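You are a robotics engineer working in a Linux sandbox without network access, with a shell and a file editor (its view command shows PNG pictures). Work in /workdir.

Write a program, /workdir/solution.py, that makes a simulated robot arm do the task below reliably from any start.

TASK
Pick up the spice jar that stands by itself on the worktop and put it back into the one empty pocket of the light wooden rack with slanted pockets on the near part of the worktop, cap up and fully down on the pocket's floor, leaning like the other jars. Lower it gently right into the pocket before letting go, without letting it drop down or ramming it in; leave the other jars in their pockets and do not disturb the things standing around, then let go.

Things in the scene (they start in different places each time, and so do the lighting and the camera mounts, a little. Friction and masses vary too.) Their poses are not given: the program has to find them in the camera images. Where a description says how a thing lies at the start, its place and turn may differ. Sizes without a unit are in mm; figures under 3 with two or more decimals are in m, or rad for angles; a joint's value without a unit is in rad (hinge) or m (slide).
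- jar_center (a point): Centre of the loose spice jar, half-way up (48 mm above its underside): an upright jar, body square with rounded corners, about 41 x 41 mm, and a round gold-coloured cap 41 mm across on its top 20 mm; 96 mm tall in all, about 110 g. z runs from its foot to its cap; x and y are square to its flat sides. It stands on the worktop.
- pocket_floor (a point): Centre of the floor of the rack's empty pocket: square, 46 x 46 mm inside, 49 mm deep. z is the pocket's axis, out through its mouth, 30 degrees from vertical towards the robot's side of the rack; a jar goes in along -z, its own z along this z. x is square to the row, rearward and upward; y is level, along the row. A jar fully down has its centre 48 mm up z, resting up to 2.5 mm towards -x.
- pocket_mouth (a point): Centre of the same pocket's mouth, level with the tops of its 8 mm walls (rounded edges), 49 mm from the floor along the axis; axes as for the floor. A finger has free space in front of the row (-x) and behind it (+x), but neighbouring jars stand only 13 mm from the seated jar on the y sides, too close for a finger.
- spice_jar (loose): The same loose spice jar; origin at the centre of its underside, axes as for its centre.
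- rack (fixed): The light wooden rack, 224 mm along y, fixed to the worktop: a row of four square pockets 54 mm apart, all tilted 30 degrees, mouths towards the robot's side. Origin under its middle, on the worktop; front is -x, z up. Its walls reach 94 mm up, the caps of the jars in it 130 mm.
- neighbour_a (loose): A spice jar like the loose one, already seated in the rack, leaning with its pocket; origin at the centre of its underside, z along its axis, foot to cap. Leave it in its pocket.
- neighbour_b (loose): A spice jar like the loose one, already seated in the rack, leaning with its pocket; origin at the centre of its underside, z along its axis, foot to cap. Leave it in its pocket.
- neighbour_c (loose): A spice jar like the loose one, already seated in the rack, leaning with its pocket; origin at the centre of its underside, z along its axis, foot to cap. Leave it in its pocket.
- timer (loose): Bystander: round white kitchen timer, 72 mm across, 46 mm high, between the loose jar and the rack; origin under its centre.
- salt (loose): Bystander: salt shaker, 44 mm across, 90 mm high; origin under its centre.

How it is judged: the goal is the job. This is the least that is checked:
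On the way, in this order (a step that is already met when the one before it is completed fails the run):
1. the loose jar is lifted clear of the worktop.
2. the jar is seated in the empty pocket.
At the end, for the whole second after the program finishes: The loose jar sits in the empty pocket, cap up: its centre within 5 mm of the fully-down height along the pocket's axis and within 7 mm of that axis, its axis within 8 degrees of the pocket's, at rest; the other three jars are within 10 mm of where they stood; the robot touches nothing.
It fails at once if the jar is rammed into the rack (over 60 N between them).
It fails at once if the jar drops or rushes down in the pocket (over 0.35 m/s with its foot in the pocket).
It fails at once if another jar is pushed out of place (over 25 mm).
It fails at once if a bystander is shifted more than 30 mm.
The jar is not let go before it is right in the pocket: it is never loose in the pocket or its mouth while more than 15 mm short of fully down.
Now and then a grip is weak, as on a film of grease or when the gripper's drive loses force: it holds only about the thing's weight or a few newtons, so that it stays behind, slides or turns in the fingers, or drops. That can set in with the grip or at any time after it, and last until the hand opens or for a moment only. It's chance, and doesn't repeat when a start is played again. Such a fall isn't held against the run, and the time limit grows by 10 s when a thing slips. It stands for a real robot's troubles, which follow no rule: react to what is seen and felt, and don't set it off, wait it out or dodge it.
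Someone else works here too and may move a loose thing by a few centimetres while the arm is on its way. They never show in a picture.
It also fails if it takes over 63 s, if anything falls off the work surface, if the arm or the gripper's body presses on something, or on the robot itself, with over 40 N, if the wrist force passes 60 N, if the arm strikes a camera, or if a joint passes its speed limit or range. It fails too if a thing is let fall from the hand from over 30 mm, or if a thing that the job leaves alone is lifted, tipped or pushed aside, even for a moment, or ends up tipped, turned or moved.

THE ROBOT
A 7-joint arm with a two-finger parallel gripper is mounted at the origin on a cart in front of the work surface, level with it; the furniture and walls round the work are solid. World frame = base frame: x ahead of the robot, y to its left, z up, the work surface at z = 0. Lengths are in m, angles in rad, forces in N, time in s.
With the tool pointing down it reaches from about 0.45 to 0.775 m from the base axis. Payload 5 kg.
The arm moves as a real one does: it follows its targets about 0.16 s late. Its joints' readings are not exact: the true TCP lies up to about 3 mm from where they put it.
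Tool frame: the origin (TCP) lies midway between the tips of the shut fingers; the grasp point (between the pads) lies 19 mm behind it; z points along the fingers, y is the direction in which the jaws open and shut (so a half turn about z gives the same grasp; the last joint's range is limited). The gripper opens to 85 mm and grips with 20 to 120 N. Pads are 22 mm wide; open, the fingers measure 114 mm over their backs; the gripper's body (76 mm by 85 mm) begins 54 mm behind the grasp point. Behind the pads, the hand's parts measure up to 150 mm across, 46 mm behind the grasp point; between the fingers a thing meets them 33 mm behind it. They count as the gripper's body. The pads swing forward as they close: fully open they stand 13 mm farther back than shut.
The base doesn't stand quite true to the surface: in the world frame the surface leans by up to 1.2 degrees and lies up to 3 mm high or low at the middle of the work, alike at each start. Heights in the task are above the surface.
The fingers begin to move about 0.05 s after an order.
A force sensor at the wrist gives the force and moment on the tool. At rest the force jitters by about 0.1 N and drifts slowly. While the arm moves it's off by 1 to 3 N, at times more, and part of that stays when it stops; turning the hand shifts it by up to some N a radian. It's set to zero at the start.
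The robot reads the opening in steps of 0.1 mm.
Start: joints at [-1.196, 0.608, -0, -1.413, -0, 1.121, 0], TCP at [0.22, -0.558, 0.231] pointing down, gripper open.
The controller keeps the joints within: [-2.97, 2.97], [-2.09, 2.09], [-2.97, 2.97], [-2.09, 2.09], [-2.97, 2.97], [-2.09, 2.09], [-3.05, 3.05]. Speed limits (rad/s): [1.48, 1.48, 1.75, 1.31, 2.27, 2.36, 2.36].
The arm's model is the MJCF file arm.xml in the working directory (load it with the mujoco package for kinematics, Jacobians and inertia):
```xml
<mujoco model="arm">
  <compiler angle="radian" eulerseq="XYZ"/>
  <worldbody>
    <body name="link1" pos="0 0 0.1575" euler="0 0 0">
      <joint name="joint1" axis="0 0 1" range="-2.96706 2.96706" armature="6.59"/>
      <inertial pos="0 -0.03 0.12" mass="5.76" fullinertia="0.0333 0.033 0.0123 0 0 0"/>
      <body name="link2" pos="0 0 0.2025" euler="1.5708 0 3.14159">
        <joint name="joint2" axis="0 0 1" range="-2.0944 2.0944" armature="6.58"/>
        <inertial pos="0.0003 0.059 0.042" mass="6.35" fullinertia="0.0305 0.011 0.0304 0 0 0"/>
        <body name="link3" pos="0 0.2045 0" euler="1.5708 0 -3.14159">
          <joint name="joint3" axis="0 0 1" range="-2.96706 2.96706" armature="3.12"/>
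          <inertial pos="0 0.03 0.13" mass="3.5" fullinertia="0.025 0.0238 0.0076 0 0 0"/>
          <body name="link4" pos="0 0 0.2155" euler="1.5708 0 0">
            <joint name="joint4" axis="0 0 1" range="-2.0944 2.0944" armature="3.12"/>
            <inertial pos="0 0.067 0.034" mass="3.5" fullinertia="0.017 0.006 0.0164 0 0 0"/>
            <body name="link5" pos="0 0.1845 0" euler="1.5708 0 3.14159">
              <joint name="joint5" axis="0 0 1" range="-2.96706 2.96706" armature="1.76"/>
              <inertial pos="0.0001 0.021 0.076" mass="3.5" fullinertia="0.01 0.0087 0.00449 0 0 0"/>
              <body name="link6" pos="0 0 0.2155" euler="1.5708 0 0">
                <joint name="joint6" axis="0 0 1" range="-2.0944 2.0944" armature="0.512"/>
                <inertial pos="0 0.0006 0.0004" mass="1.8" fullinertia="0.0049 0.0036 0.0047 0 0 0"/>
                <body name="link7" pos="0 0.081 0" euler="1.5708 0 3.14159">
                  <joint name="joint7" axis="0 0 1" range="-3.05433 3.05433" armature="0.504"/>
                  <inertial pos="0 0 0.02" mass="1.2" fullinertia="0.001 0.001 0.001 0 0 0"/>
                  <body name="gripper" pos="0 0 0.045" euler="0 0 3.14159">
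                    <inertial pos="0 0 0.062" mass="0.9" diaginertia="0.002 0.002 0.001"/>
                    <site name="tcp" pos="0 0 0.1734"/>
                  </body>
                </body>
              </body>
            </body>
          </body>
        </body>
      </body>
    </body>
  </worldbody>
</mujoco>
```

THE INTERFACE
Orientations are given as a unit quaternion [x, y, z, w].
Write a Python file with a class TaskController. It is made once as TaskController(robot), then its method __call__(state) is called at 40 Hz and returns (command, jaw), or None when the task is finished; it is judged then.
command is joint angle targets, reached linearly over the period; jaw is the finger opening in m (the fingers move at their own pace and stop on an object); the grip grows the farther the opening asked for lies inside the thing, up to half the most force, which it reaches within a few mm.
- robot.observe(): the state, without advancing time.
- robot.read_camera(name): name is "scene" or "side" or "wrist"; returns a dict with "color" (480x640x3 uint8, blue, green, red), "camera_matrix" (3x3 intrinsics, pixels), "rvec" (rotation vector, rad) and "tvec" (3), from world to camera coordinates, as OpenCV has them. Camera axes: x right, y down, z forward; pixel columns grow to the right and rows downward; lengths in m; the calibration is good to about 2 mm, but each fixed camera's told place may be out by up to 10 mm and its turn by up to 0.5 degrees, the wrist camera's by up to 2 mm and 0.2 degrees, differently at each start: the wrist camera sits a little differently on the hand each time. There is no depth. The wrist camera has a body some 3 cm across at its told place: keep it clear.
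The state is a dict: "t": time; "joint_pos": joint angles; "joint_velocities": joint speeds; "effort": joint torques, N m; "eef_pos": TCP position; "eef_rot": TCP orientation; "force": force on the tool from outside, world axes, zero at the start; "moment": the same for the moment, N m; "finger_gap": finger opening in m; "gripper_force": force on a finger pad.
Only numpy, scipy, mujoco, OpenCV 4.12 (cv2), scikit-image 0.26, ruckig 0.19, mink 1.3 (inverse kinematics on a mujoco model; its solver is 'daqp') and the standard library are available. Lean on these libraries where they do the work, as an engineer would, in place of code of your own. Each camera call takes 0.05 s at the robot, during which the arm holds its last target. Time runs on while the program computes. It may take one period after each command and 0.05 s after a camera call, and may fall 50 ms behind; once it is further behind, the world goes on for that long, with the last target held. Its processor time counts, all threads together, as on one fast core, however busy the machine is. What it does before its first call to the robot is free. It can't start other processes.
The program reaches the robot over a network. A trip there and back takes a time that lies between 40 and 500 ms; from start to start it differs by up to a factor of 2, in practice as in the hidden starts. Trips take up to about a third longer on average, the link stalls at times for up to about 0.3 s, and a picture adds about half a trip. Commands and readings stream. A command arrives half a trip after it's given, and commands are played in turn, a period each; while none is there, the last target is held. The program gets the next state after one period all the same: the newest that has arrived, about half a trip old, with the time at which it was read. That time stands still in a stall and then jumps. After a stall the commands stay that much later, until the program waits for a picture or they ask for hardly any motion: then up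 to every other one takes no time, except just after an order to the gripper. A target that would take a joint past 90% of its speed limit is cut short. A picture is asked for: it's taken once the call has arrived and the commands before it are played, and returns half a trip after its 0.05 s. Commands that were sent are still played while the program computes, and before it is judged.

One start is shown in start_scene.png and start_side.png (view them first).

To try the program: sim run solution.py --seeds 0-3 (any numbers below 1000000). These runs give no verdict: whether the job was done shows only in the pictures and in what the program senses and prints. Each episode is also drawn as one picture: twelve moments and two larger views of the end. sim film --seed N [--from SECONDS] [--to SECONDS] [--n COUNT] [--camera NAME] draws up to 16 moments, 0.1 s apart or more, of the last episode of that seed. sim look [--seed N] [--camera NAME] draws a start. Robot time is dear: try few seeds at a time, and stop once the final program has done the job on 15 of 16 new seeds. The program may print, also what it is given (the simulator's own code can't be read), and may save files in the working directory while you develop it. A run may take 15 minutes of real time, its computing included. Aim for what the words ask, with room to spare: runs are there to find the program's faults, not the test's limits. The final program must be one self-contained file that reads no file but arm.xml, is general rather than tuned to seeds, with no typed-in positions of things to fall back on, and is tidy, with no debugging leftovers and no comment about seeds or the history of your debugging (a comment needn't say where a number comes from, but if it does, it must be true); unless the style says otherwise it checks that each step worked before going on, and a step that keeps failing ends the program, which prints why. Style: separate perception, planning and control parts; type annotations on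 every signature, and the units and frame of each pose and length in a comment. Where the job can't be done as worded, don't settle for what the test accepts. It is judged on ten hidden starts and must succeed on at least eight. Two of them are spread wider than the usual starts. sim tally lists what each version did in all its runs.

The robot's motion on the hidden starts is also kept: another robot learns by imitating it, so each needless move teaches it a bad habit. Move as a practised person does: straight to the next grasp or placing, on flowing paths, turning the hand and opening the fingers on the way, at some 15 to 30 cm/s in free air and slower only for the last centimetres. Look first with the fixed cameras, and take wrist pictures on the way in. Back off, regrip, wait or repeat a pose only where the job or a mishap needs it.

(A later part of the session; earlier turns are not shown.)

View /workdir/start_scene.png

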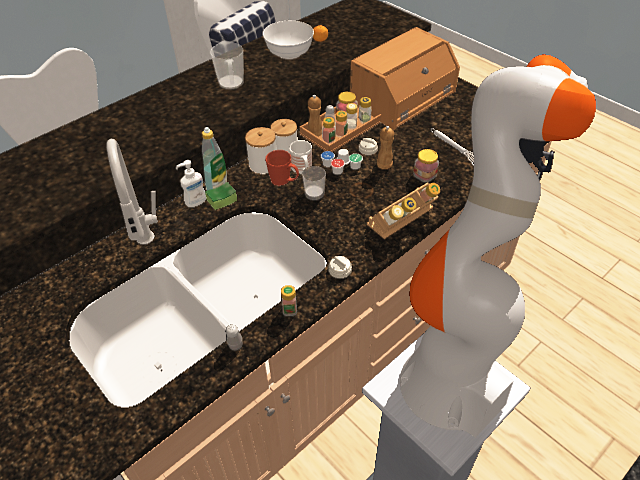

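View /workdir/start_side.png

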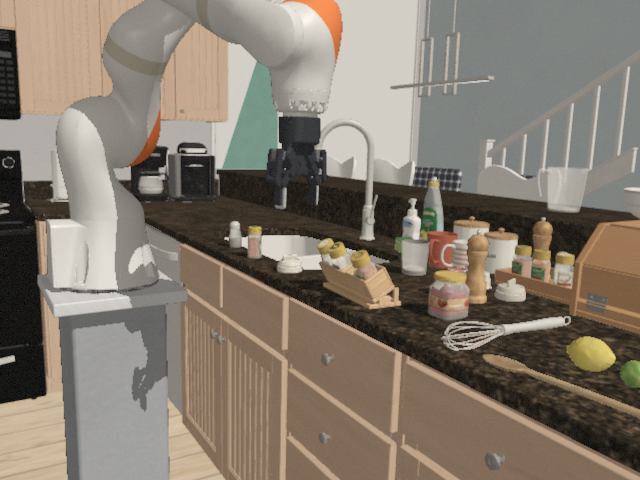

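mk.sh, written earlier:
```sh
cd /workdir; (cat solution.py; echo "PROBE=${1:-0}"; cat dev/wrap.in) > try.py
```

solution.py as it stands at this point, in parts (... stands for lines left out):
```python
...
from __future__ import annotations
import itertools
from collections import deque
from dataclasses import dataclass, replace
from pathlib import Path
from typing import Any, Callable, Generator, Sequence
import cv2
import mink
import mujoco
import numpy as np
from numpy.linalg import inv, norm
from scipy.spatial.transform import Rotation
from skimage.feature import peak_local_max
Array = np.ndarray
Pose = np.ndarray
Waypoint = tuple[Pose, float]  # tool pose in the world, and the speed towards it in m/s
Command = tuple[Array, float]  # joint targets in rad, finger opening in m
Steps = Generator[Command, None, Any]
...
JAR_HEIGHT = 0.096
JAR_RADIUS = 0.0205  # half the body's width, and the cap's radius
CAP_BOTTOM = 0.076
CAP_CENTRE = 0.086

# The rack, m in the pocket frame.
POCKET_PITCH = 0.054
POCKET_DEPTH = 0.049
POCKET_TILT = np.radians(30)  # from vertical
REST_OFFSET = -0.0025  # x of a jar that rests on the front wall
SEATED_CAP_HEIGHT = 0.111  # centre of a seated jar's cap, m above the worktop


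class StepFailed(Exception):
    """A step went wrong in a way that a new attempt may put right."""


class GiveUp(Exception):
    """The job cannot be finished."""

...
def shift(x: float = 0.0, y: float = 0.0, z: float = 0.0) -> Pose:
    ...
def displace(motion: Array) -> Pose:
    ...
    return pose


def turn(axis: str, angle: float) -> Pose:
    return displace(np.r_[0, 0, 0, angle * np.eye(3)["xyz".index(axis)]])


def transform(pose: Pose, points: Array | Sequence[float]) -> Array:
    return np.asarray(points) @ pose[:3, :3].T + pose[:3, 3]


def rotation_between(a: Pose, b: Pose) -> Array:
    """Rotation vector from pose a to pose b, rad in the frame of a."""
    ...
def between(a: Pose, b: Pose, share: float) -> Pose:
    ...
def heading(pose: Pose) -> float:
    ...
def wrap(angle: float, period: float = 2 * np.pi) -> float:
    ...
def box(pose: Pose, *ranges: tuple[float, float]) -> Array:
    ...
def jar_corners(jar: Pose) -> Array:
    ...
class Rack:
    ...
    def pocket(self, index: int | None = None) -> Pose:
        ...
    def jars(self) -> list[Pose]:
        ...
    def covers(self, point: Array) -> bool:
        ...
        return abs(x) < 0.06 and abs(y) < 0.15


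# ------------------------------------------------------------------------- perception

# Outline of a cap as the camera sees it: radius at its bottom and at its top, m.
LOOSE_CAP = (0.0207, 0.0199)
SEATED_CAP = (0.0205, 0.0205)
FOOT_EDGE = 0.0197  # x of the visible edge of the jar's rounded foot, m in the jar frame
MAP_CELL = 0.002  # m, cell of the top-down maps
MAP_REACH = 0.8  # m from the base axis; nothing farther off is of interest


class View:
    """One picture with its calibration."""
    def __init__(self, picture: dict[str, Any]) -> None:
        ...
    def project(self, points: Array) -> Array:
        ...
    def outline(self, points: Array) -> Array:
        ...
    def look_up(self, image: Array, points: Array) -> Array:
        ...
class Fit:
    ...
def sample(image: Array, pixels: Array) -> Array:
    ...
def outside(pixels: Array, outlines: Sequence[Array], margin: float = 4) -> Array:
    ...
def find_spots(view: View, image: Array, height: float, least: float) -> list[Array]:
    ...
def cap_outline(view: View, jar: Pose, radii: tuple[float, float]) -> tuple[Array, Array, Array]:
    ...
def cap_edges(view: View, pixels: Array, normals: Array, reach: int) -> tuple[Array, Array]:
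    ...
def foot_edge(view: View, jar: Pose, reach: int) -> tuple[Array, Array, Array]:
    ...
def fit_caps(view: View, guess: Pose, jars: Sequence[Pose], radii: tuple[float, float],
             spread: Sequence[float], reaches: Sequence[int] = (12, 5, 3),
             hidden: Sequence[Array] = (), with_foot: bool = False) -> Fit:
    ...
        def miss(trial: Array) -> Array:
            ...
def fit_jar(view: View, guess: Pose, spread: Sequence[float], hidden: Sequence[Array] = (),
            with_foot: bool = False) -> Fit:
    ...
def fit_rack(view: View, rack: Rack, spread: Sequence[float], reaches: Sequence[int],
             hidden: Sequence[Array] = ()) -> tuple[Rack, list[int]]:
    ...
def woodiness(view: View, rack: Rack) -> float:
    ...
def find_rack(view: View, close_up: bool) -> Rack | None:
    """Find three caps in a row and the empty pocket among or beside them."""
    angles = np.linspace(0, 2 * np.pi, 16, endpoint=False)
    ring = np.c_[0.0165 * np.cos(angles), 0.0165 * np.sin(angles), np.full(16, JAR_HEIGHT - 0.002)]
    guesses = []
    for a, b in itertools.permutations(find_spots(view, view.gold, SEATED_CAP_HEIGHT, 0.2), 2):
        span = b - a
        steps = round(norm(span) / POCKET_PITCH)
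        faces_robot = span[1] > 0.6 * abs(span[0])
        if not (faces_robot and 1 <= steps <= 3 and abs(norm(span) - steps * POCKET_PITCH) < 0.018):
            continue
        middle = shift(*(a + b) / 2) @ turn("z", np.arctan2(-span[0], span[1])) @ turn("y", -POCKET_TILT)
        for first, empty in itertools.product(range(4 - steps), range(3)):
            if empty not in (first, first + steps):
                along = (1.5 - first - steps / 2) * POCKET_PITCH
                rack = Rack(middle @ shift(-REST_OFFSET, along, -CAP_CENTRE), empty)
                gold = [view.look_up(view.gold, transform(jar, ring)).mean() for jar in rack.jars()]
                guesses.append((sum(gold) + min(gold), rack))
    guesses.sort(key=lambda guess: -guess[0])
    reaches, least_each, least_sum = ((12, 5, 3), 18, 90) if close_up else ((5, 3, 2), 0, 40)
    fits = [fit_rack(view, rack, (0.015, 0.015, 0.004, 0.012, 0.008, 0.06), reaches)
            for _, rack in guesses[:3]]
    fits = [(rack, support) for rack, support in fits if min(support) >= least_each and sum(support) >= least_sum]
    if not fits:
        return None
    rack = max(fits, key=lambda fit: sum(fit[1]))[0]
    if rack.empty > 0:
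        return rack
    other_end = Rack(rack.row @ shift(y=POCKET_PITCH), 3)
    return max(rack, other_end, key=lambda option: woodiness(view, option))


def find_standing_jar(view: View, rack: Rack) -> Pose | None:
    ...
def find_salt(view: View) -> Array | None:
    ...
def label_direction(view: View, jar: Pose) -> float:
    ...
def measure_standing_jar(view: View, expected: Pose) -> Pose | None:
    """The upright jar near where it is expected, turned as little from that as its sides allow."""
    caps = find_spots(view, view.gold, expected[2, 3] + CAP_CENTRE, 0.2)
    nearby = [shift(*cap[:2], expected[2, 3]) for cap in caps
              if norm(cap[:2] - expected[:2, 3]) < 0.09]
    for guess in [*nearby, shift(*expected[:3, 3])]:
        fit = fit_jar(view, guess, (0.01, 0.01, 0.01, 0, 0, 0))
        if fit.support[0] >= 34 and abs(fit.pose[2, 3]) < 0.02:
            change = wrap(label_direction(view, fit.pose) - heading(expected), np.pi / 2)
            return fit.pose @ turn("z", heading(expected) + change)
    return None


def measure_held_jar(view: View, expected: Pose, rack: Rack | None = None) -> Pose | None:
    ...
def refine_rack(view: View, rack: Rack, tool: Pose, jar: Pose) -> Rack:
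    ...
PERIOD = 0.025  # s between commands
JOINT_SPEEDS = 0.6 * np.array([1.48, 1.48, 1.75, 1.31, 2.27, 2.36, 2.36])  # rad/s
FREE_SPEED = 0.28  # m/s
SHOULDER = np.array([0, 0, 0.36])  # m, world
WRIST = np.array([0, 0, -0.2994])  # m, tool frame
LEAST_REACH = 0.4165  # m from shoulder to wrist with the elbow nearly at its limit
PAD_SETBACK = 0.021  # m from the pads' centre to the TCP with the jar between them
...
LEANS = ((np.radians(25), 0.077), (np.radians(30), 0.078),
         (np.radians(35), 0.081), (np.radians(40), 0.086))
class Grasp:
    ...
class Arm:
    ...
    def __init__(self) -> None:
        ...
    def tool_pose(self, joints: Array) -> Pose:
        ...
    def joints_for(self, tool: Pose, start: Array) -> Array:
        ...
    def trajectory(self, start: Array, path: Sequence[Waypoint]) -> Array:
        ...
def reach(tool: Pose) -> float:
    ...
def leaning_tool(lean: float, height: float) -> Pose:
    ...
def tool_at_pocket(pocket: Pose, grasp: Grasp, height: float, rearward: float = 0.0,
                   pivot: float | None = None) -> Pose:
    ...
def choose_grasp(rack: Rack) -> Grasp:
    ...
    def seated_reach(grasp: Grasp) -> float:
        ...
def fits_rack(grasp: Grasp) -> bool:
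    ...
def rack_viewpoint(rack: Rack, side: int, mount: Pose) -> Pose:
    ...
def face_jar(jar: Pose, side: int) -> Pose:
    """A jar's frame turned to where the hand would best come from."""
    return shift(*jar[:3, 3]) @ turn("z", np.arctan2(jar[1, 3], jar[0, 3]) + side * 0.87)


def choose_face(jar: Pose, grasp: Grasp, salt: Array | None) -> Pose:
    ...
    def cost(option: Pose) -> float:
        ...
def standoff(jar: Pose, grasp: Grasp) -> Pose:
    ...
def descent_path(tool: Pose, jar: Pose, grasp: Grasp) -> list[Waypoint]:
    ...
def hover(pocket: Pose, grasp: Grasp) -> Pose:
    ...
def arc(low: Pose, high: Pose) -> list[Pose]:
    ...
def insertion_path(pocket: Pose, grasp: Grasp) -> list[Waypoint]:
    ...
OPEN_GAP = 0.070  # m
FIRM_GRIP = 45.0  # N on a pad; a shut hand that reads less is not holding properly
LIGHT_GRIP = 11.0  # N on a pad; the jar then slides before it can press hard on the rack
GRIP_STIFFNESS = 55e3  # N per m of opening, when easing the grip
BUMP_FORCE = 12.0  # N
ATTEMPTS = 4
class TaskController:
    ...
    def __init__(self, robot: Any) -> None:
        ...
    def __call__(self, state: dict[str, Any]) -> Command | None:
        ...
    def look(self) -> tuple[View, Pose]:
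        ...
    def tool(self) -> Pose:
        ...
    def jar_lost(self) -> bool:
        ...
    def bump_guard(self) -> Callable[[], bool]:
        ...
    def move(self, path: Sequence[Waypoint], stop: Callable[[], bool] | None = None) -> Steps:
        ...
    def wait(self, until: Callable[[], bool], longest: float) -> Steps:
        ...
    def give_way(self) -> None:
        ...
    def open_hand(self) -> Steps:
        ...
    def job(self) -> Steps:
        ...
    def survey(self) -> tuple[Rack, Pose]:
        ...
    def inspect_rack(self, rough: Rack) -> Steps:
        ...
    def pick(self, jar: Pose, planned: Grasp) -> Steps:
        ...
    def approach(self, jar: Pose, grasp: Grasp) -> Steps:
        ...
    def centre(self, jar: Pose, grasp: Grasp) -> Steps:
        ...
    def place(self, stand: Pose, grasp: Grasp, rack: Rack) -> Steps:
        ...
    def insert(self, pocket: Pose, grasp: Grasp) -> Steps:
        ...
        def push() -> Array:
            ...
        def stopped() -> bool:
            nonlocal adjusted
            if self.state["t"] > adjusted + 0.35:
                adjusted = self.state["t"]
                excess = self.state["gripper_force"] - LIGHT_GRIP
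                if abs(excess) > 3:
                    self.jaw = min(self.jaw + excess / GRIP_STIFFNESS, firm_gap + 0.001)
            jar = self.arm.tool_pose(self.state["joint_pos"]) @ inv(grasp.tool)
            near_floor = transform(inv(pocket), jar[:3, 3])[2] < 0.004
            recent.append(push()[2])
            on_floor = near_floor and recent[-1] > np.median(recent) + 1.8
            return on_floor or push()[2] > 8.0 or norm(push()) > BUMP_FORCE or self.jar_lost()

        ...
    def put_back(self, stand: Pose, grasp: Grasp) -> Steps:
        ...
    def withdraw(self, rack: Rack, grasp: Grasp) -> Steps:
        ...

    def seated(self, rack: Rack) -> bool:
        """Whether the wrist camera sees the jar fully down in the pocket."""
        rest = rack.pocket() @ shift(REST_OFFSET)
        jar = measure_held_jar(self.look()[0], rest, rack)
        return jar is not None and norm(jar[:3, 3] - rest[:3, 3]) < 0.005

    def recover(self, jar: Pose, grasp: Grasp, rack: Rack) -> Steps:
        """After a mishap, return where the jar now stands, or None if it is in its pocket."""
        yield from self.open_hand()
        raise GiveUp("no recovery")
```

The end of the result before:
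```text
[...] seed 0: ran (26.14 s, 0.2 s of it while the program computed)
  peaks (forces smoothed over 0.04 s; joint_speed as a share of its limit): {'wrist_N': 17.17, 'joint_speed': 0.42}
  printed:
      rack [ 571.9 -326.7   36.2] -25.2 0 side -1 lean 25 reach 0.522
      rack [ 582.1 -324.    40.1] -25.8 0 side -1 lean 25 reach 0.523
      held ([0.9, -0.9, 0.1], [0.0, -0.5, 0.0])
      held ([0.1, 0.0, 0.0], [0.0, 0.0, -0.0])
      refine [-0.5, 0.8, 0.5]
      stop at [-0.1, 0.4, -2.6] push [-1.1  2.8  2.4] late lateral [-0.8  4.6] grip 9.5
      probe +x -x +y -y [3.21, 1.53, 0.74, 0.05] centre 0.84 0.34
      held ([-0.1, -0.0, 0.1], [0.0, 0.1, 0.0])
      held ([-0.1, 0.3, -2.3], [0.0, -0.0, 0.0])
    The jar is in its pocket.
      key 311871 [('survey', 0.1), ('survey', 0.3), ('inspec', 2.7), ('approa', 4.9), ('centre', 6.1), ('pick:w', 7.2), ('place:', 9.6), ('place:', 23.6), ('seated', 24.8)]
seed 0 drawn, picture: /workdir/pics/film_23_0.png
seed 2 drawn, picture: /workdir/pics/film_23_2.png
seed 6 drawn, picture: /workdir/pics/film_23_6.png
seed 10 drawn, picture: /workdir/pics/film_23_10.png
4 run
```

```bash
cd /workdir/dev; cat > an.py <<'E'
import sys,glob,pickle,time; sys.path.insert(0,'/workdir')
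from solution import *
from scipy.optimize import least_squares
np.set_printoptions(precision=2,suppress=True,linewidth=200)
A=Arm(); ims=[]
for f in sorted(glob.glob('/workdir/data/run_*')):
    pics,log,ex=pickle.load(open(f,'rb')); P=ex['pocket']; G=ex['tool']; print(f)
    f0=log[ex['n']-1][0]['force']
    for st,o in log[ex['n']+40:ex['n']+150:8]:
        print('   ',(inv(P)@A.tool_pose(st['joint_pos'])@inv(G))[:3,3]*1e3,P[:3,:3].T@(st['force']-f0),round(st['gripper_force'],1))
    V=[View(p) for p in pics if p['name'][:5] in('inspe','place','seate')]
    r=find_rack(V[0],True); L=r.row@turn('y',POCKET_TILT); print('normal',np.degrees(L[:2,2]),'rowslope',np.degrees(r.row[2,1]))
    for j in range(4):
        O=[]; J0=r.pocket(j)@shift(REST_OFFSET)
        for vi,v in enumerate(V):
            if j==r.empty and vi<3: continue
            if j>r.empty and vi in(2,3): continue
            oth=[v.outline(transform(r.pocket(m)@shift(REST_OFFSET),cap_outline(v,r.pocket(m),SEATED_CAP)[0])) for m in range(4) if m!=j and (m!=r.empty or vi>1)]
            ft=fit_caps(v,J0,[np.eye(4)],LOOSE_CAP if j==r.empty else SEATED_CAP,(.004,.004,.004,0,0,0),hidden=oth)
            if ft.support[0]>30: print(j,'E' if j==r.empty else ' ',vi,(inv(J0)@ft.pose)[:3,3]*1e3,ft.support,'eye',transform(inv(J0),v.pose[:3,3])*1e3)
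    for v in V[:2]+V[3:]:
        im=cv2.resize(v.colour.astype('uint8'),None,fx=2,fy=2,interpolation=cv2.INTER_CUBIC); px=lambda P:((v.project(P)+.5)*2*8).astype(np.int32)
        sq=np.array([[1,1],[1,-1],[-1,-1],[-1,1.]])
        for j in range(4): cv2.polylines(im,[px(transform(r.pocket(j),np.c_[sq*.027,[.049]*4]))],True,(255,0,0),1,cv2.LINE_AA,3)
        ims.append(im[:800,480:880])
cv2.imwrite('/workdir/pics/m1.png',np.vstack([np.hstack(ims[:6]),np.hstack(ims[6:12])]))
E
python an.py
```

View /workdir/pics/m1.png

```text
/workdir/data/run_311871.pkl
    [ 2.01  0.09 65.29] [-0.4   0.65 -2.47] 7.7
    [ 0.16 -0.01 54.61] [-1.15  1.17 -2.33] 7.7
    [-0.   -0.02 47.71] [-0.49  1.54 -1.83] 7.7
    [ 0.04  0.15 40.28] [-1.29  3.67 -1.19] 9.1
    [ 0.04  0.26 30.81] [-1.18  3.12 -2.35] 9.1
    [ 0.01  0.32 20.86] [-0.16  3.51 -0.41] 9.1
    [-0.03  0.38 11.49] [-0.85  3.72 -1.41] 9.1
    [-0.08  0.42  5.46] [-1.04  4.12 -1.61] 9.1
    [-0.08  0.44  2.1 ] [-0.99  4.49 -1.58] 9.1
    [-0.1   0.43  0.73] [-1.23  4.53 -0.88] 9.1
    [-0.1   0.43 -0.12] [-0.98  4.64 -1.  ] 9.1
    [-0.09  0.44 -0.93] [-0.93  4.67 -1.03] 9.1
    [-0.09  0.45 -1.73] [-0.6   4.59 -1.07] 9.1
    [-0.1   0.43 -2.49] [-0.84  4.65 -1.24] 9.1
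normal [0.14 0.57] rowslope -0.5791183483489378
0 E 3 [-0.13  0.38 -2.45] [43] eye [  -6.49 -119.95  210.5 ]
1   0 [ 0.11 -0.16  0.4 ] [46] eye [  51.54 -130.76  298.96]
2   0 [ 0.07 -0.63  0.55] [32] eye [  51.54 -184.76  298.96]
3   0 [ 0.06 -0.25  0.16] [41] eye [  51.54 -238.76  298.96]
/workdir/data/run_314516.pkl
    [ 1.87  0.05 64.64] [-2.2   0.11 -1.18] 6.9
    [ 0.19  0.   54.23] [-1.88 -0.97 -0.05] 7.8
    [ 0.02 -0.02 47.4 ] [-1.73 -0.37  0.69] 7.8
    [ 0.07  0.29 39.89] [-2.49  1.51  0.7 ] 9.1
    [ 0.07  0.29 30.34] [-1.62  2.06  0.92] 9.0
    [ 0.06  0.31 20.38] [-1.96  1.82  0.09] 9.0
    [ 0.01  0.37 11.11] [-1.07  1.79  0.41] 8.9
    [-0.06  0.4   5.24] [-1.63  2.47  0.42] 8.9
    [-0.09  0.44  1.99] [-1.64  2.73  0.09] 8.9
    [-0.04  0.46  0.7 ] [-1.74  2.72  0.53] 8.9
    [-0.05  0.45 -0.15] [-1.77  2.76  0.73] 8.9
    [-0.06  0.46 -0.95] [-1.9   3.12  0.87] 8.9
    [-0.07  0.48 -1.75] [-1.84  3.13  0.71] 8.9
    [-0.07  0.49 -2.51] [-1.94  3.2   0.95] 8.9
normal [0.36 0.98] rowslope -1.041208870073741
0 E 3 [ 0.76  0.67 -2.99] [40] eye [  -6.3  -120.16  210.31]
1   0 [ 0.1  -0.07  0.3 ] [48] eye [  52.13 -111.62  302.29]
2   0 [ 0.19 -0.69  0.92] [37] eye [  52.13 -165.62  302.29]
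3   0 [ 0.01 -0.14  0.04] [43] eye [  52.13 -219.62  302.29]
/workdir/data/run_320637.pkl
    [ 2.1  -0.01 65.4 ] [-0.49  2.81 -1.26] 5.8
    [ 0.16  0.   54.64] [-0.5   2.4  -0.91] 7.8
    [ 0.01 -0.02 47.73] [-0.33  2.53 -0.52] 7.8
    [ 0.05 -0.05 40.28] [ 0.09  2.93 -0.58] 9.1
    [ 0.06 -0.05 30.8 ] [-0.2   1.95 -0.96] 9.1
    [ 0.04 -0.04 20.85] [-0.28  1.74 -0.45] 9.1
    [ 0.   -0.03 11.46] [ 0.3   2.76 -1.03] 9.1
    [-0.04 -0.02  5.41] [ 0.76  2.71 -0.69] 9.1
    [-0.07 -0.01  2.03] [-0.11  2.64 -0.84] 9.1
    [-0.07  0.01  0.67] [ 0.06  2.73 -0.65] 9.1
    [-0.03 -0.   -0.18] [-0.07  2.72 -0.67] 9.1
    [-0.04 -0.02 -0.99] [-0.04  2.63 -0.63] 9.1
    [ 0.01  0.06 -1.55] [-2.24  0.55 17.27] 10.2
    [-0.01 -0.05 -1.08] [ 0.05  2.67 -0.89] 60.3
normal [0.14 0.47] rowslope -0.4821667115757403
0   0 [ 0.11 -0.02  0.32] [52] eye [ 57.44 -68.97 293.46]
0   1 [-0.55  1.32  0.29] [51] eye [ 34.6  -59.42 278.6 ]
0   2 [ 0.3   0.37 -0.36] [38] eye [ -8.11 -64.87 154.81]
0   3 [-0.35  0.8  -0.49] [43] eye [ -6.44 -65.96 210.36]
1 E 3 [-0.16 -0.42 -0.86] [31] eye [  -6.44 -119.96  210.36]
2   0 [ 0.29 -1.4   1.23] [42] eye [  57.44 -176.97  293.46]
3   0 [ 0.65 -2.33  1.96] [38] eye [  57.44 -230.97  293.46]
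/workdir/data/run_357799.pkl
    [ 1.65 -0.   64.23] [-0.78 -0.08  1.48] 6.2
    [ 0.11  0.   53.98] [-0.47  0.26  1.48] 8.0
    [-0.   -0.05 47.19] [-0.97  0.67  2.82] 8.0
    [ 0.04  0.15 39.58] [-0.35  2.31  2.12] 9.2
    [ 0.02  0.22 30.01] [-0.54  2.75  2.39] 9.2
    [ 0.    0.25 20.04] [-0.21  2.32  1.92] 9.2
    [-0.06  0.28 10.83] [0.18 2.38 1.7 ] 9.2
    [-0.09  0.33  5.06] [-0.94  2.69  2.28] 9.2
    [-0.1   0.31  1.88] [-0.7   2.69  2.11] 9.2
    [-0.09  0.3   0.62] [-0.57  2.59  2.39] 9.2
    [-0.09  0.32 -0.23] [-0.14  2.43  2.33] 9.2
    [-0.08  0.33 -1.03] [-0.74  2.63  2.24] 9.2
    [-0.07  0.31 -1.82] [-0.73  2.66  1.9 ] 9.2
    [-0.08  0.33 -2.59] [-0.45  2.8   2.  ] 9.2
normal [0.16 0.7 ] rowslope -0.7125762158347462
0 E 3 [-0.44  2.56 -3.4 ] [40] eye [  -6.32 -120.16  210.52]
1   0 [ 0.13 -0.13  0.31] [47] eye [  77.02 -119.92  282.75]
2   0 [ 0.36 -0.77  0.95] [34] eye [  77.02 -173.92  282.75]
3   0 [-0.03 -0.1  -0.  ] [40] eye [  77.02 -227.92  282.75]
```

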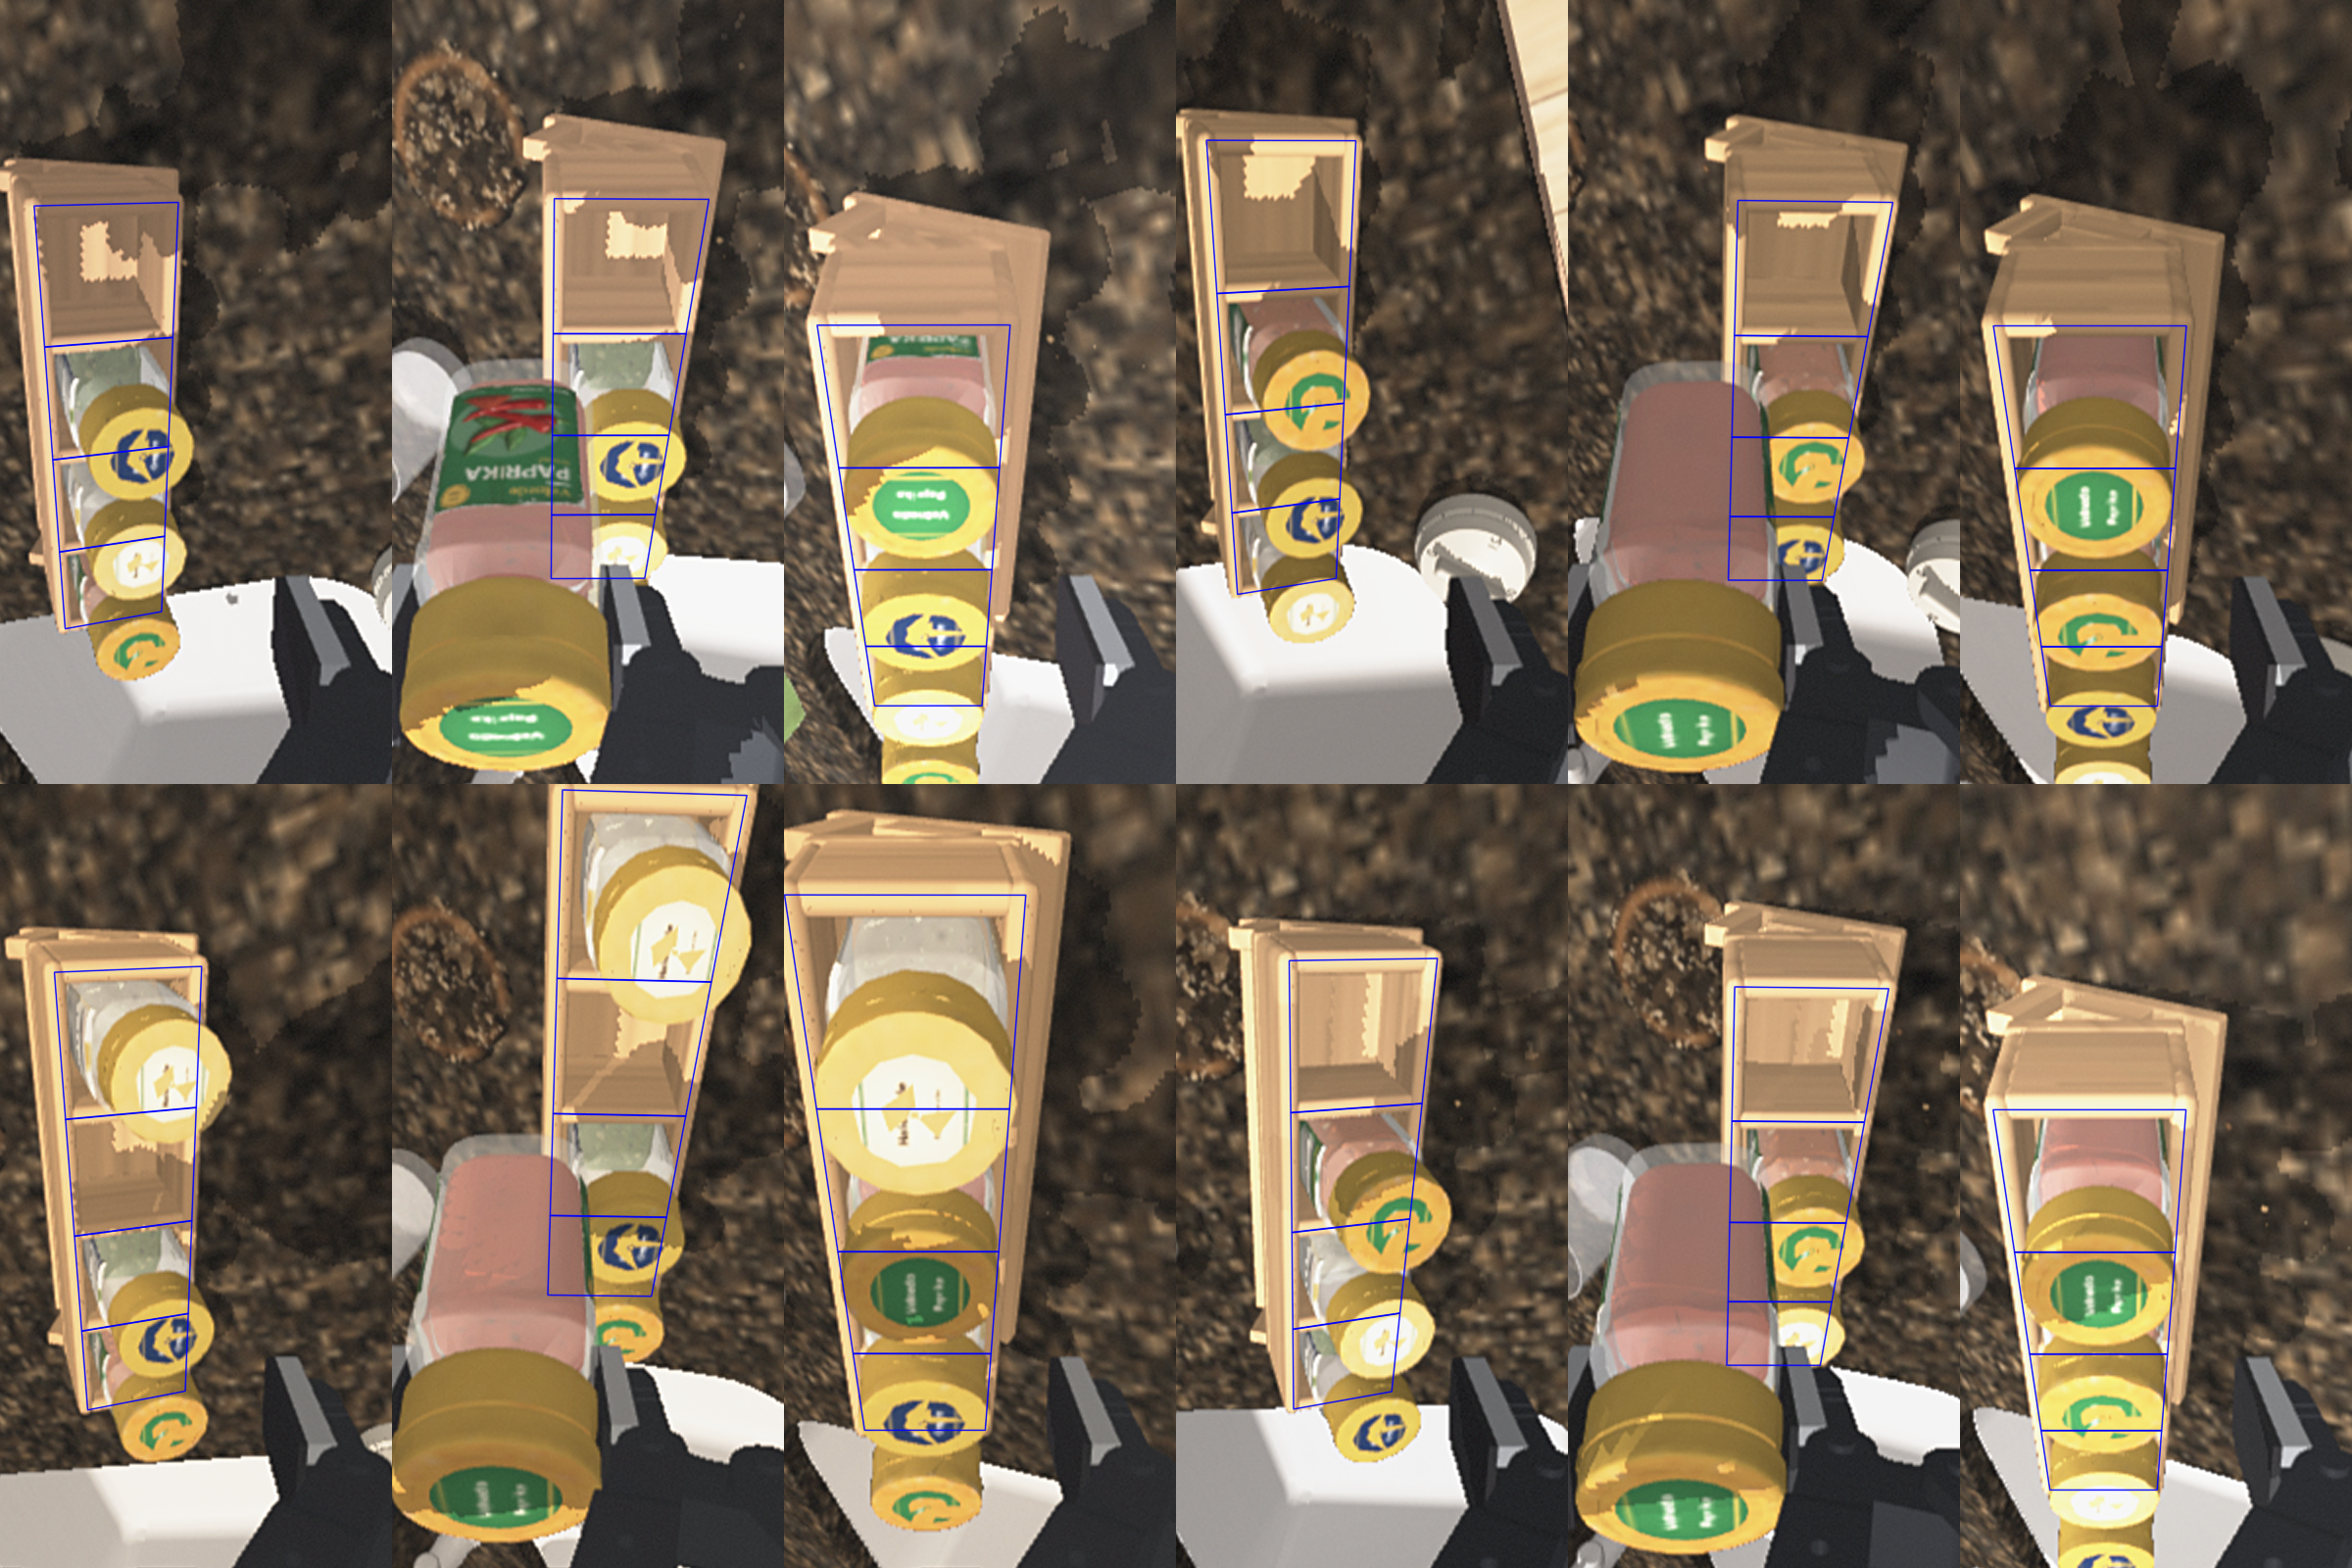

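```bash
cd /workdir/dev; cat > cal2.py <<'E'
import sys,glob,pickle,time; sys.path.insert(0,'/workdir')
from solution import *
from scipy.optimize import least_squares
np.set_printoptions(precision=2,suppress=True,linewidth=200)
O=[];M0=[]
for f in sorted(glob.glob('/workdir/data/run_*')+glob.glob('/workdir/data/pr_*')+glob.glob('/workdir/data/ex2_*')):
    for p in pickle.load(open(f,'rb'))[0]:
        if p['name'] in('A','inspect_rack:wrist'):
            v=View(p); r=find_rack(v,True); J=r.jars(); H=[cv2.convexHull(cap_outline(v,j,SEATED_CAP)[1].astype('f')) for j in J]
            for i,j in enumerate(J):
                P,uv,n=cap_outline(v,j,SEATED_CAP); e,ok=cap_edges(v,uv,n,3); ok&=outside(uv,H[:i]+H[i+1:])
                a=np.linspace(0,6.28,30); c=v.look_up(v.colour,transform(j,np.c_[.009*np.cos(a),.009*np.sin(a),a*0+.096])); b,g,rr=np.median(c,0); ty=0 if b>rr else 1 if g>rr*1.1 else 2
                O.append((len(M0),v,inv(r.row)@j,P[ok],e[ok],n[ok],ty))
            M0.append(r.row)
n=len(M0); print(n,[o[-1] for o in O])
def res(x,free):
    s=x[:9]*free+np.array([20.5,20.5,76,0,0,0,0,0,0])*(1-free); r=[]; X=x[9:].reshape(n,6)
    for ei,v,J,P,e,N,ty in O:
        t=(P[:,2]-.076)/.02; rad=s[0]*(1-t)+s[1]*t+[0,s[4],s[5]][ty]
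        Q=np.c_[P[:,:2]/norm(P[:,:2],axis=1)[:,None]*rad[:,None],s[2]*(1-t)+96*t]/1000
        M=M0[ei]@shift(z=.086)@displace(X[ei]*np.r_[[1e-3]*3,[.01745]*3])@shift(z=-.086)@J
        r.append((np.sum((v.project(transform(M,Q))-e)*N,1)+s[3])/.4)
    return np.r_[np.concatenate(r),X[:,4]*2,(x[:9]-s)]
for free in ([0]*9,[1,1,0,0,0,0,0,0,0],[1,1,1,0,0,0,0,0,0],[1,1,1,1,0,0,0,0,0],[1,1,1,1,1,1,0,0,0]):
    s=least_squares(res,np.r_[20.5,20.5,76,np.zeros(6+6*n)],loss='soft_l1',args=(np.array(free),)); X=s.x[9:].reshape(n,6)
    print(s.x[:6],round(s.cost),'mean move',X.mean(0),'slope',np.array([np.degrees(m[2,1]) for m in M0])+X[:,3]*.866+X[:,5]*.5)
E
python cal2.py
```

```text
8 [2, 1, 0, 0, 2, 1, 2, 0, 0, 1, 0, 2, 0, 2, 0, 0, 0, 2, 2, 0, 0, 0, 2, 0]
[20.5 20.5 76.   0.   0.   0. ] 480 mean move [ 0.05 -0.08  0.17 -0.09 -0.23  0.03] slope [-0.59 -0.81 -0.51 -0.95 -0.67 -1.18 -0.47 -0.81]
[21.15 20.45 76.   -0.   -0.   -0.  ] 329 mean move [-0.62  1.18 -1.32  0.46 -0.35 -0.2 ] slope [-0.25 -0.34 -0.19 -0.64 -0.35 -0.77 -0.11 -0.5 ]
[21.06 20.39 75.67  0.   -0.   -0.  ] 324 mean move [-0.58  1.1  -1.06  0.39 -0.46 -0.18] slope [-0.27 -0.39 -0.24 -0.67 -0.4  -0.83 -0.16 -0.54]
[21.23 20.55 75.55 -0.2   0.   -0.  ] 323 mean move [-0.63  1.2  -1.16  0.47 -0.4  -0.2 ] slope [-0.22 -0.3  -0.17 -0.6  -0.37 -0.79 -0.1  -0.51]
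[21.26 20.57 75.55 -0.2   0.01 -0.09] 319 mean move [-0.62  1.18 -1.12  0.45 -0.42 -0.19] slope [-0.26 -0.29 -0.25 -0.56 -0.37 -0.74 -0.18 -0.51]
```

```bash
cd /workdir; python - <<'E'
s=open('solution.py').read()
s=s.replace("SEATED_CAP = (0.0205, 0.0205)","SEATED_CAP = (0.02115, 0.02045)").replace("FOOT_EDGE = 0.0197","FOOT_EDGE = 0.0192")
s=s.replace('''SEATED_CAP_HEIGHT = 0.111  # centre of a seated jar's cap, m above the worktop
''','''SEATED_CAP_HEIGHT = 0.111  # centre of a seated jar's cap, m above the worktop

WORKTOP_LEAN = np.radians([-0.55, -0.7, 0.0])  # rotation vector of the worktop in the world
''')
s=s.replace('''def transform(''','''def level_frame(point: Array | Sequence[float], direction: float = 0.0) -> Pose:
    """A frame parallel to the worktop at a world point (m), its x in a direction (rad)."""
    return displace(np.r_[point, WORKTOP_LEAN]) @ turn("z", direction)


def transform(''',1)
s=s.replace('''shift(*(a + b) / 2) @ turn("z", np.arctan2(-span[0], span[1])) @ turn("y", -POCKET_TILT)''','''level_frame((a + b) / 2, np.arctan2(-span[0], span[1])) @ turn("y", -POCKET_TILT)''')
s=s.replace("(0.015, 0.015, 0.004, 0.012, 0.008, 0.06)","(0.015, 0.015, 0.004, 0.005, 0.003, 0.06)")
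s=s.replace('''    nearby = [shift(*cap[:2], expected[2, 3]) for cap in caps
              if norm(cap[:2] - expected[:2, 3]) < 0.09]
    for guess in [*nearby, shift(*expected[:3, 3])]:
        fit = fit_jar(view, guess, ''','''    nearby = [cap - [0, 0, CAP_CENTRE] for cap in caps if norm(cap[:2] - expected[:2, 3]) < 0.09]
    for foot in [*nearby, expected[:3, 3]]:
        fit = fit_jar(view, level_frame(foot), ''')
s=s.replace('''shift(*jar[:3, 3]) @ turn("z", np.arctan2(jar[1, 3], jar[0, 3]) + side * 0.87)''','''level_frame(jar[:3, 3], np.arctan2(jar[1, 3], jar[0, 3]) + side * 0.87)''')
s=s.replace("firm_gap + 0.001)","firm_gap + 0.0009)")
i=s.index("    def recover(")
s=s[:i]+'''    def recover(self, jar: Pose, grasp: Grasp, rack: Rack) -> Steps:
        """After a mishap, return where the jar now stands, or None if it is in its pocket."""
        yield from self.open_hand()
        if norm(self.tool()[:3, 3] - (jar @ grasp.tool)[:3, 3]) < 0.04:
            found = measure_standing_jar(self.look()[0], jar)
            if found is not None and norm(found[:2, 3] - jar[:2, 3]) < 0.012:
                return found
        raise GiveUp("no recovery")
'''
open('solution.py','w').write(s)
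w=open('dev/wrap.in').read()
w=w.replace("'late lateral',F[-25:-5,:2].mean(0).round(1)","'deflection',(1e3*transform(inv(p),s.log[-12][0]['eef_pos'])-1e3*transform(inv(p),s.arm.tool_pose(s.log[-12][1][0])[:3,3]))[:2].round(2)")
w=w.replace("_cg=choose_grasp","""_ms=measure_standing_jar
def measure_standing_jar(v,e):
    j=_ms(v,e); print('  standing',None if j is None else (_fmt(j)[0],_fmt(inv(e)@j))); return j
_cg=choose_grasp""")
open('dev/wrap.in','w').write(w)
E
sh dev/mk.sh 0; sim run try.py --seeds 5,7,8,9,11,12
```

```text
seed 5: ran (14.52 s, 0.14 s of it while the program computed)
  peaks (forces smoothed over 0.04 s; joint_speed as a share of its limit): {'wrist_N': 20.74, 'joint_speed': 0.45}
  printed:
      rack [ 547.7 -291.6   36.6] -18.6 3 side -1 lean 25 reach 0.495
      rack [ 534.5 -282.5   36.5] -19.8 3 side -1 lean 25 reach 0.476
      standing ([487.7, 42.2, -6.0], ([-4.4, -5.0, -5.0], [0.0, 0.0, -20.8]))
      standing ([488.4, 42.2, -5.1], ([0.3, 0.6, 0.9], [0.0, 0.0, -0.7]))
      held ([0.3, -0.4, -0.1], [-0.0, -0.3, 0.0])
      held ([0.1, 0.0, 0.1], [0.0, 0.1, 0.0])
      refine [-1.8, 0.8, 0.1]
      stop at [-0.0, -0.0, -0.8] push [-0.2 -0.4  9.6] deflection [-0.05 -0.01] grip 10.6
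      held ([-0.6, 0.1, 0.1], [-0.1, 0.1, 0.0])
      held ([-1.0, 0.1, -0.6], [0.0, 0.1, 0.0])
    The jar is in its pocket.
      key 350173 [('survey', 0.1), ('survey', 0.3), ('inspec', 2.0), ('approa', 4.3), ('centre', 5.6), ('pick:w', 6.6), ('place:', 8.6), ('place:', 12.0), ('seated', 13.2)]
seed 7: ran (15.7 s, 0.14 s of it while the program computed)
  peaks (forces smoothed over 0.04 s; joint_speed as a share of its limit): {'wrist_N': 20.52, 'joint_speed': 0.45}
  printed:
      rack [ 487.  -402.    37.2] -20.8 1 side -1 lean 25 reach 0.536
      rack [ 499.9 -403.5   38.6] -20.9 1 side -1 lean 25 reach 0.545
      standing ([434.4, 99.6, -5.4], ([16.8, 3.3, -4.7], [0.0, 0.0, -37.3]))
      standing ([435.5, 99.8, -4.7], ([0.1, 1.1, 0.7], [0.0, 0.0, -0.5]))
      held ([0.3, 0.0, -0.1], [-0.0, -0.2, -0.0])
      held ([0.0, 0.0, -0.0], [0.0, -0.0, -0.0])
      refine [-0.3, 1.0, 0.3]
      stop at [-0.1, 0.0, -0.5] push [-0.2  3.2  4.9] deflection [-0.06 -0.01] grip 11.4
      held ([0.5, -0.2, 0.5], [-0.0, 0.0, 0.0])
      held ([0.6, 1.1, -0.6], [0.0, 0.0, -0.0])
    The jar is in its pocket.
      key 318009 [('survey', 0.2), ('survey', 0.4), ('inspec', 2.0), ('approa', 4.7), ('centre', 5.9), ('pick:w', 7.0), ('place:', 9.7), ('place:', 13.1), ('seated', 14.3)]
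seed 8: ran (16.18 s, 0.2 s of it while the program computed)
  peaks (forces smoothed over 0.04 s; joint_speed as a share of its limit): {'wrist_N': 22.69, 'joint_speed': 0.46}; upsets: ['spice_jar was moved 16 mm at 4.7 s']
  printed:
      rack [ 574.7 -335.2   37.8] -9.2 1 side -1 lean 25 reach 0.576
      rack [ 553.2 -314.5   37.9] -8.1 1 side -1 lean 25 reach 0.55
      standing ([448.1, 169.5, -5.5], ([-15.5, 14.7, -4.5], [-0.0, -0.0, -33.3]))
      standing ([448.7, 169.9, -5.3], ([-0.1, 0.7, 0.2], [0.0, 0.0, 0.9]))
      held ([0.8, 0.6, -0.0], [-0.0, -0.4, 0.0])
      held ([-0.4, 0.0, -0.1], [0.0, 0.2, 0.0])
      refine [-0.7, 0.3, 0.6]
      stop at [-0.0, -0.0, -0.2] push [0.1 1.3 5.1] deflection [-0.05 -0.01] grip 13.4
      held ([0.7, -0.2, 0.6], [-0.0, 0.1, 0.0])
      held ([0.2, -0.5, 0.6], [0.0, 0.1, -0.0])
    The jar is in its pocket.
      key 324089 [('survey', 0.2), ('survey', 0.4), ('inspec', 2.5), ('approa', 5.1), ('centre', 6.4), ('pick:w', 7.6), ('place:', 10.3), ('place:', 13.6), ('seated', 14.8)]
seed 9: ran (16.55 s, 0.19 s of it while the program computed)
  peaks (forces smoothed over 0.04 s; joint_speed as a share of its limit): {'wrist_N': 15.71, 'joint_speed': 0.53}; upsets: ['spice_jar was moved 22 mm at 4.6 s']
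  printed:
      rack [ 451.8 -454.    38.5] -8.0 0 side -1 lean 25 reach 0.608
      rack [ 455.2 -463.2   37.7] -8.4 0 side -1 lean 25 reach 0.618
      standing ([473.1, 186.6, -5.0], ([-1.1, -27.2, -4.3], [0.0, 0.0, -35.3]))
      standing ([472.8, 188.2, -5.5], ([-1.6, 0.5, -0.6], [-0.0, 0.0, -1.6]))
      held ([0.8, -0.7, 0.1], [-0.0, -0.5, 0.0])
      held ([-0.1, 0.0, -0.1], [-0.0, -0.0, 0.0])
      refine [0.3, 0.3, -0.0]
      stop at [-0.1, 0.0, -0.1] push [1.2 1.  4.1] deflection [-0.06  0.03] grip 9.5
      held ([-0.0, -0.0, 0.2], [-0.0, -0.0, 0.0])
      held ([1.2, 0.6, -0.9], [-0.0, 0.1, 0.0])
    The jar is in its pocket.
      key 319401 [('survey', 0.2), ('survey', 0.4), ('inspec', 1.9), ('approa', 5.0), ('centre', 6.4), ('pick:w', 7.5), ('place:', 10.8), ('place:', 14.0), ('seated', 15.2)]
seed 11: ran (18.17 s, 0.08 s of it while the program computed)
  peaks (forces smoothed over 0.04 s; joint_speed as a share of its limit): {'wrist_N': 21.33, 'joint_speed': 0.5}
  printed:
      rack [ 536.1 -324.1   39.4] -24.8 2 side -1 lean 25 reach 0.492
      rack [ 541.  -318.7   37.3] -25.8 2 side -1 lean 25 reach 0.489
      standing ([465.9, 210.1, -5.7], ([10.2, 1.8, -5.4], [-0.0, -0.0, 19.3]))
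      standing ([466.0, 210.1, -5.8], ([0.1, -0.0, -0.1], [0.0, -0.0, 0.8]))
      held ([-0.1, 0.1, -2.9], [-0.0, 0.0, 0.0])
    7.7 s: the grip is weak; the jar was put back down
      standing ([466.2, 211.1, -6.1], ([10.1, 2.8, -5.8], [0.0, 0.0, 17.5]))
      standing ([466.2, 211.1, -6.1], ([0.0, -0.0, 0.0], [0.0, -0.0, -0.1]))
      held ([-0.1, 0.2, -0.4], [-0.0, -0.1, 0.0])
      held ([0.8, -0.1, 0.3], [-0.0, -0.2, -0.0])
      refine [-1.2, -0.3, 0.2]
      stop at [-0.0, 0.1, -0.1] push [-0.7  2.4  8. ] deflection [-0.07  0.  ] grip 13.2
      held ([0.1, -0.0, 0.5], [-0.0, 0.1, -0.0])
      held ([-0.2, -1.0, 0.8], [-0.0, 0.1, -0.0])
    The jar is in its pocket.
      key 315428 [('survey', 0.1), ('survey', 0.3), ('inspec', 2.1), ('approa', 4.8), ('centre', 6.0), ('pick:w', 7.0), ('recove', 8.1), ('centre', 8.3), ('pick:w', 9.8), ('place:', 12.5), ('place:', 15.7), ('seated', 16.8)]
seed 12: ran (15.78 s, 0.14 s of it while the program computed)
  peaks (forces smoothed over 0.04 s; joint_speed as a share of its limit): {'wrist_N': 23.57, 'joint_speed': 0.46}
  printed:
      rack [ 662.6 -292.5   36.6] -22.1 3 side -1 lean 25 reach 0.573
      rack [ 653.  -275.4   40.1] -22.3 3 side -1 lean 25 reach 0.555
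      standing ([490.3, 180.6, -5.2], ([-2.3, 2.0, -4.7], [-0.0, 0.0, -31.1]))
      standing ([490.6, 180.3, -4.5], ([0.4, 0.1, 0.6], [-0.0, 0.0, -0.8]))
      held ([0.6, 0.6, -0.2], [-0.0, -0.4, -0.0])
      held ([-0.1, 0.0, -0.1], [0.0, 0.1, -0.0])
      refine [-2.5, 0.3, 0.5]
      stop at [-0.1, 0.0, -0.7] push [-1.6  1.  10. ] deflection [-0.06 -0.  ] grip 11.1
      held ([-0.1, 0.1, 0.3], [-0.0, 0.1, -0.0])
      held ([-1.9, -0.2, 0.1], [0.0, 0.0, -0.0])
    The jar is in its pocket.
      key 315882 [('survey', 0.1), ('survey', 0.3), ('inspec', 2.3), ('approa', 5.1), ('centre', 6.4), ('pick:w', 7.4), ('place:', 9.9), ('place:', 13.3), ('seated', 14.4)]
seed 5 drawn, picture: /workdir/pics/film_29_5.png
seed 7 drawn, picture: /workdir/pics/film_29_7.png
seed 8 drawn, picture: /workdir/pics/film_29_8.png
seed 9 drawn, picture: /workdir/pics/film_29_9.png
seed 11 drawn, picture: /workdir/pics/film_29_11.png
seed 12 drawn, picture: /workdir/pics/film_29_12.png
6 run
```

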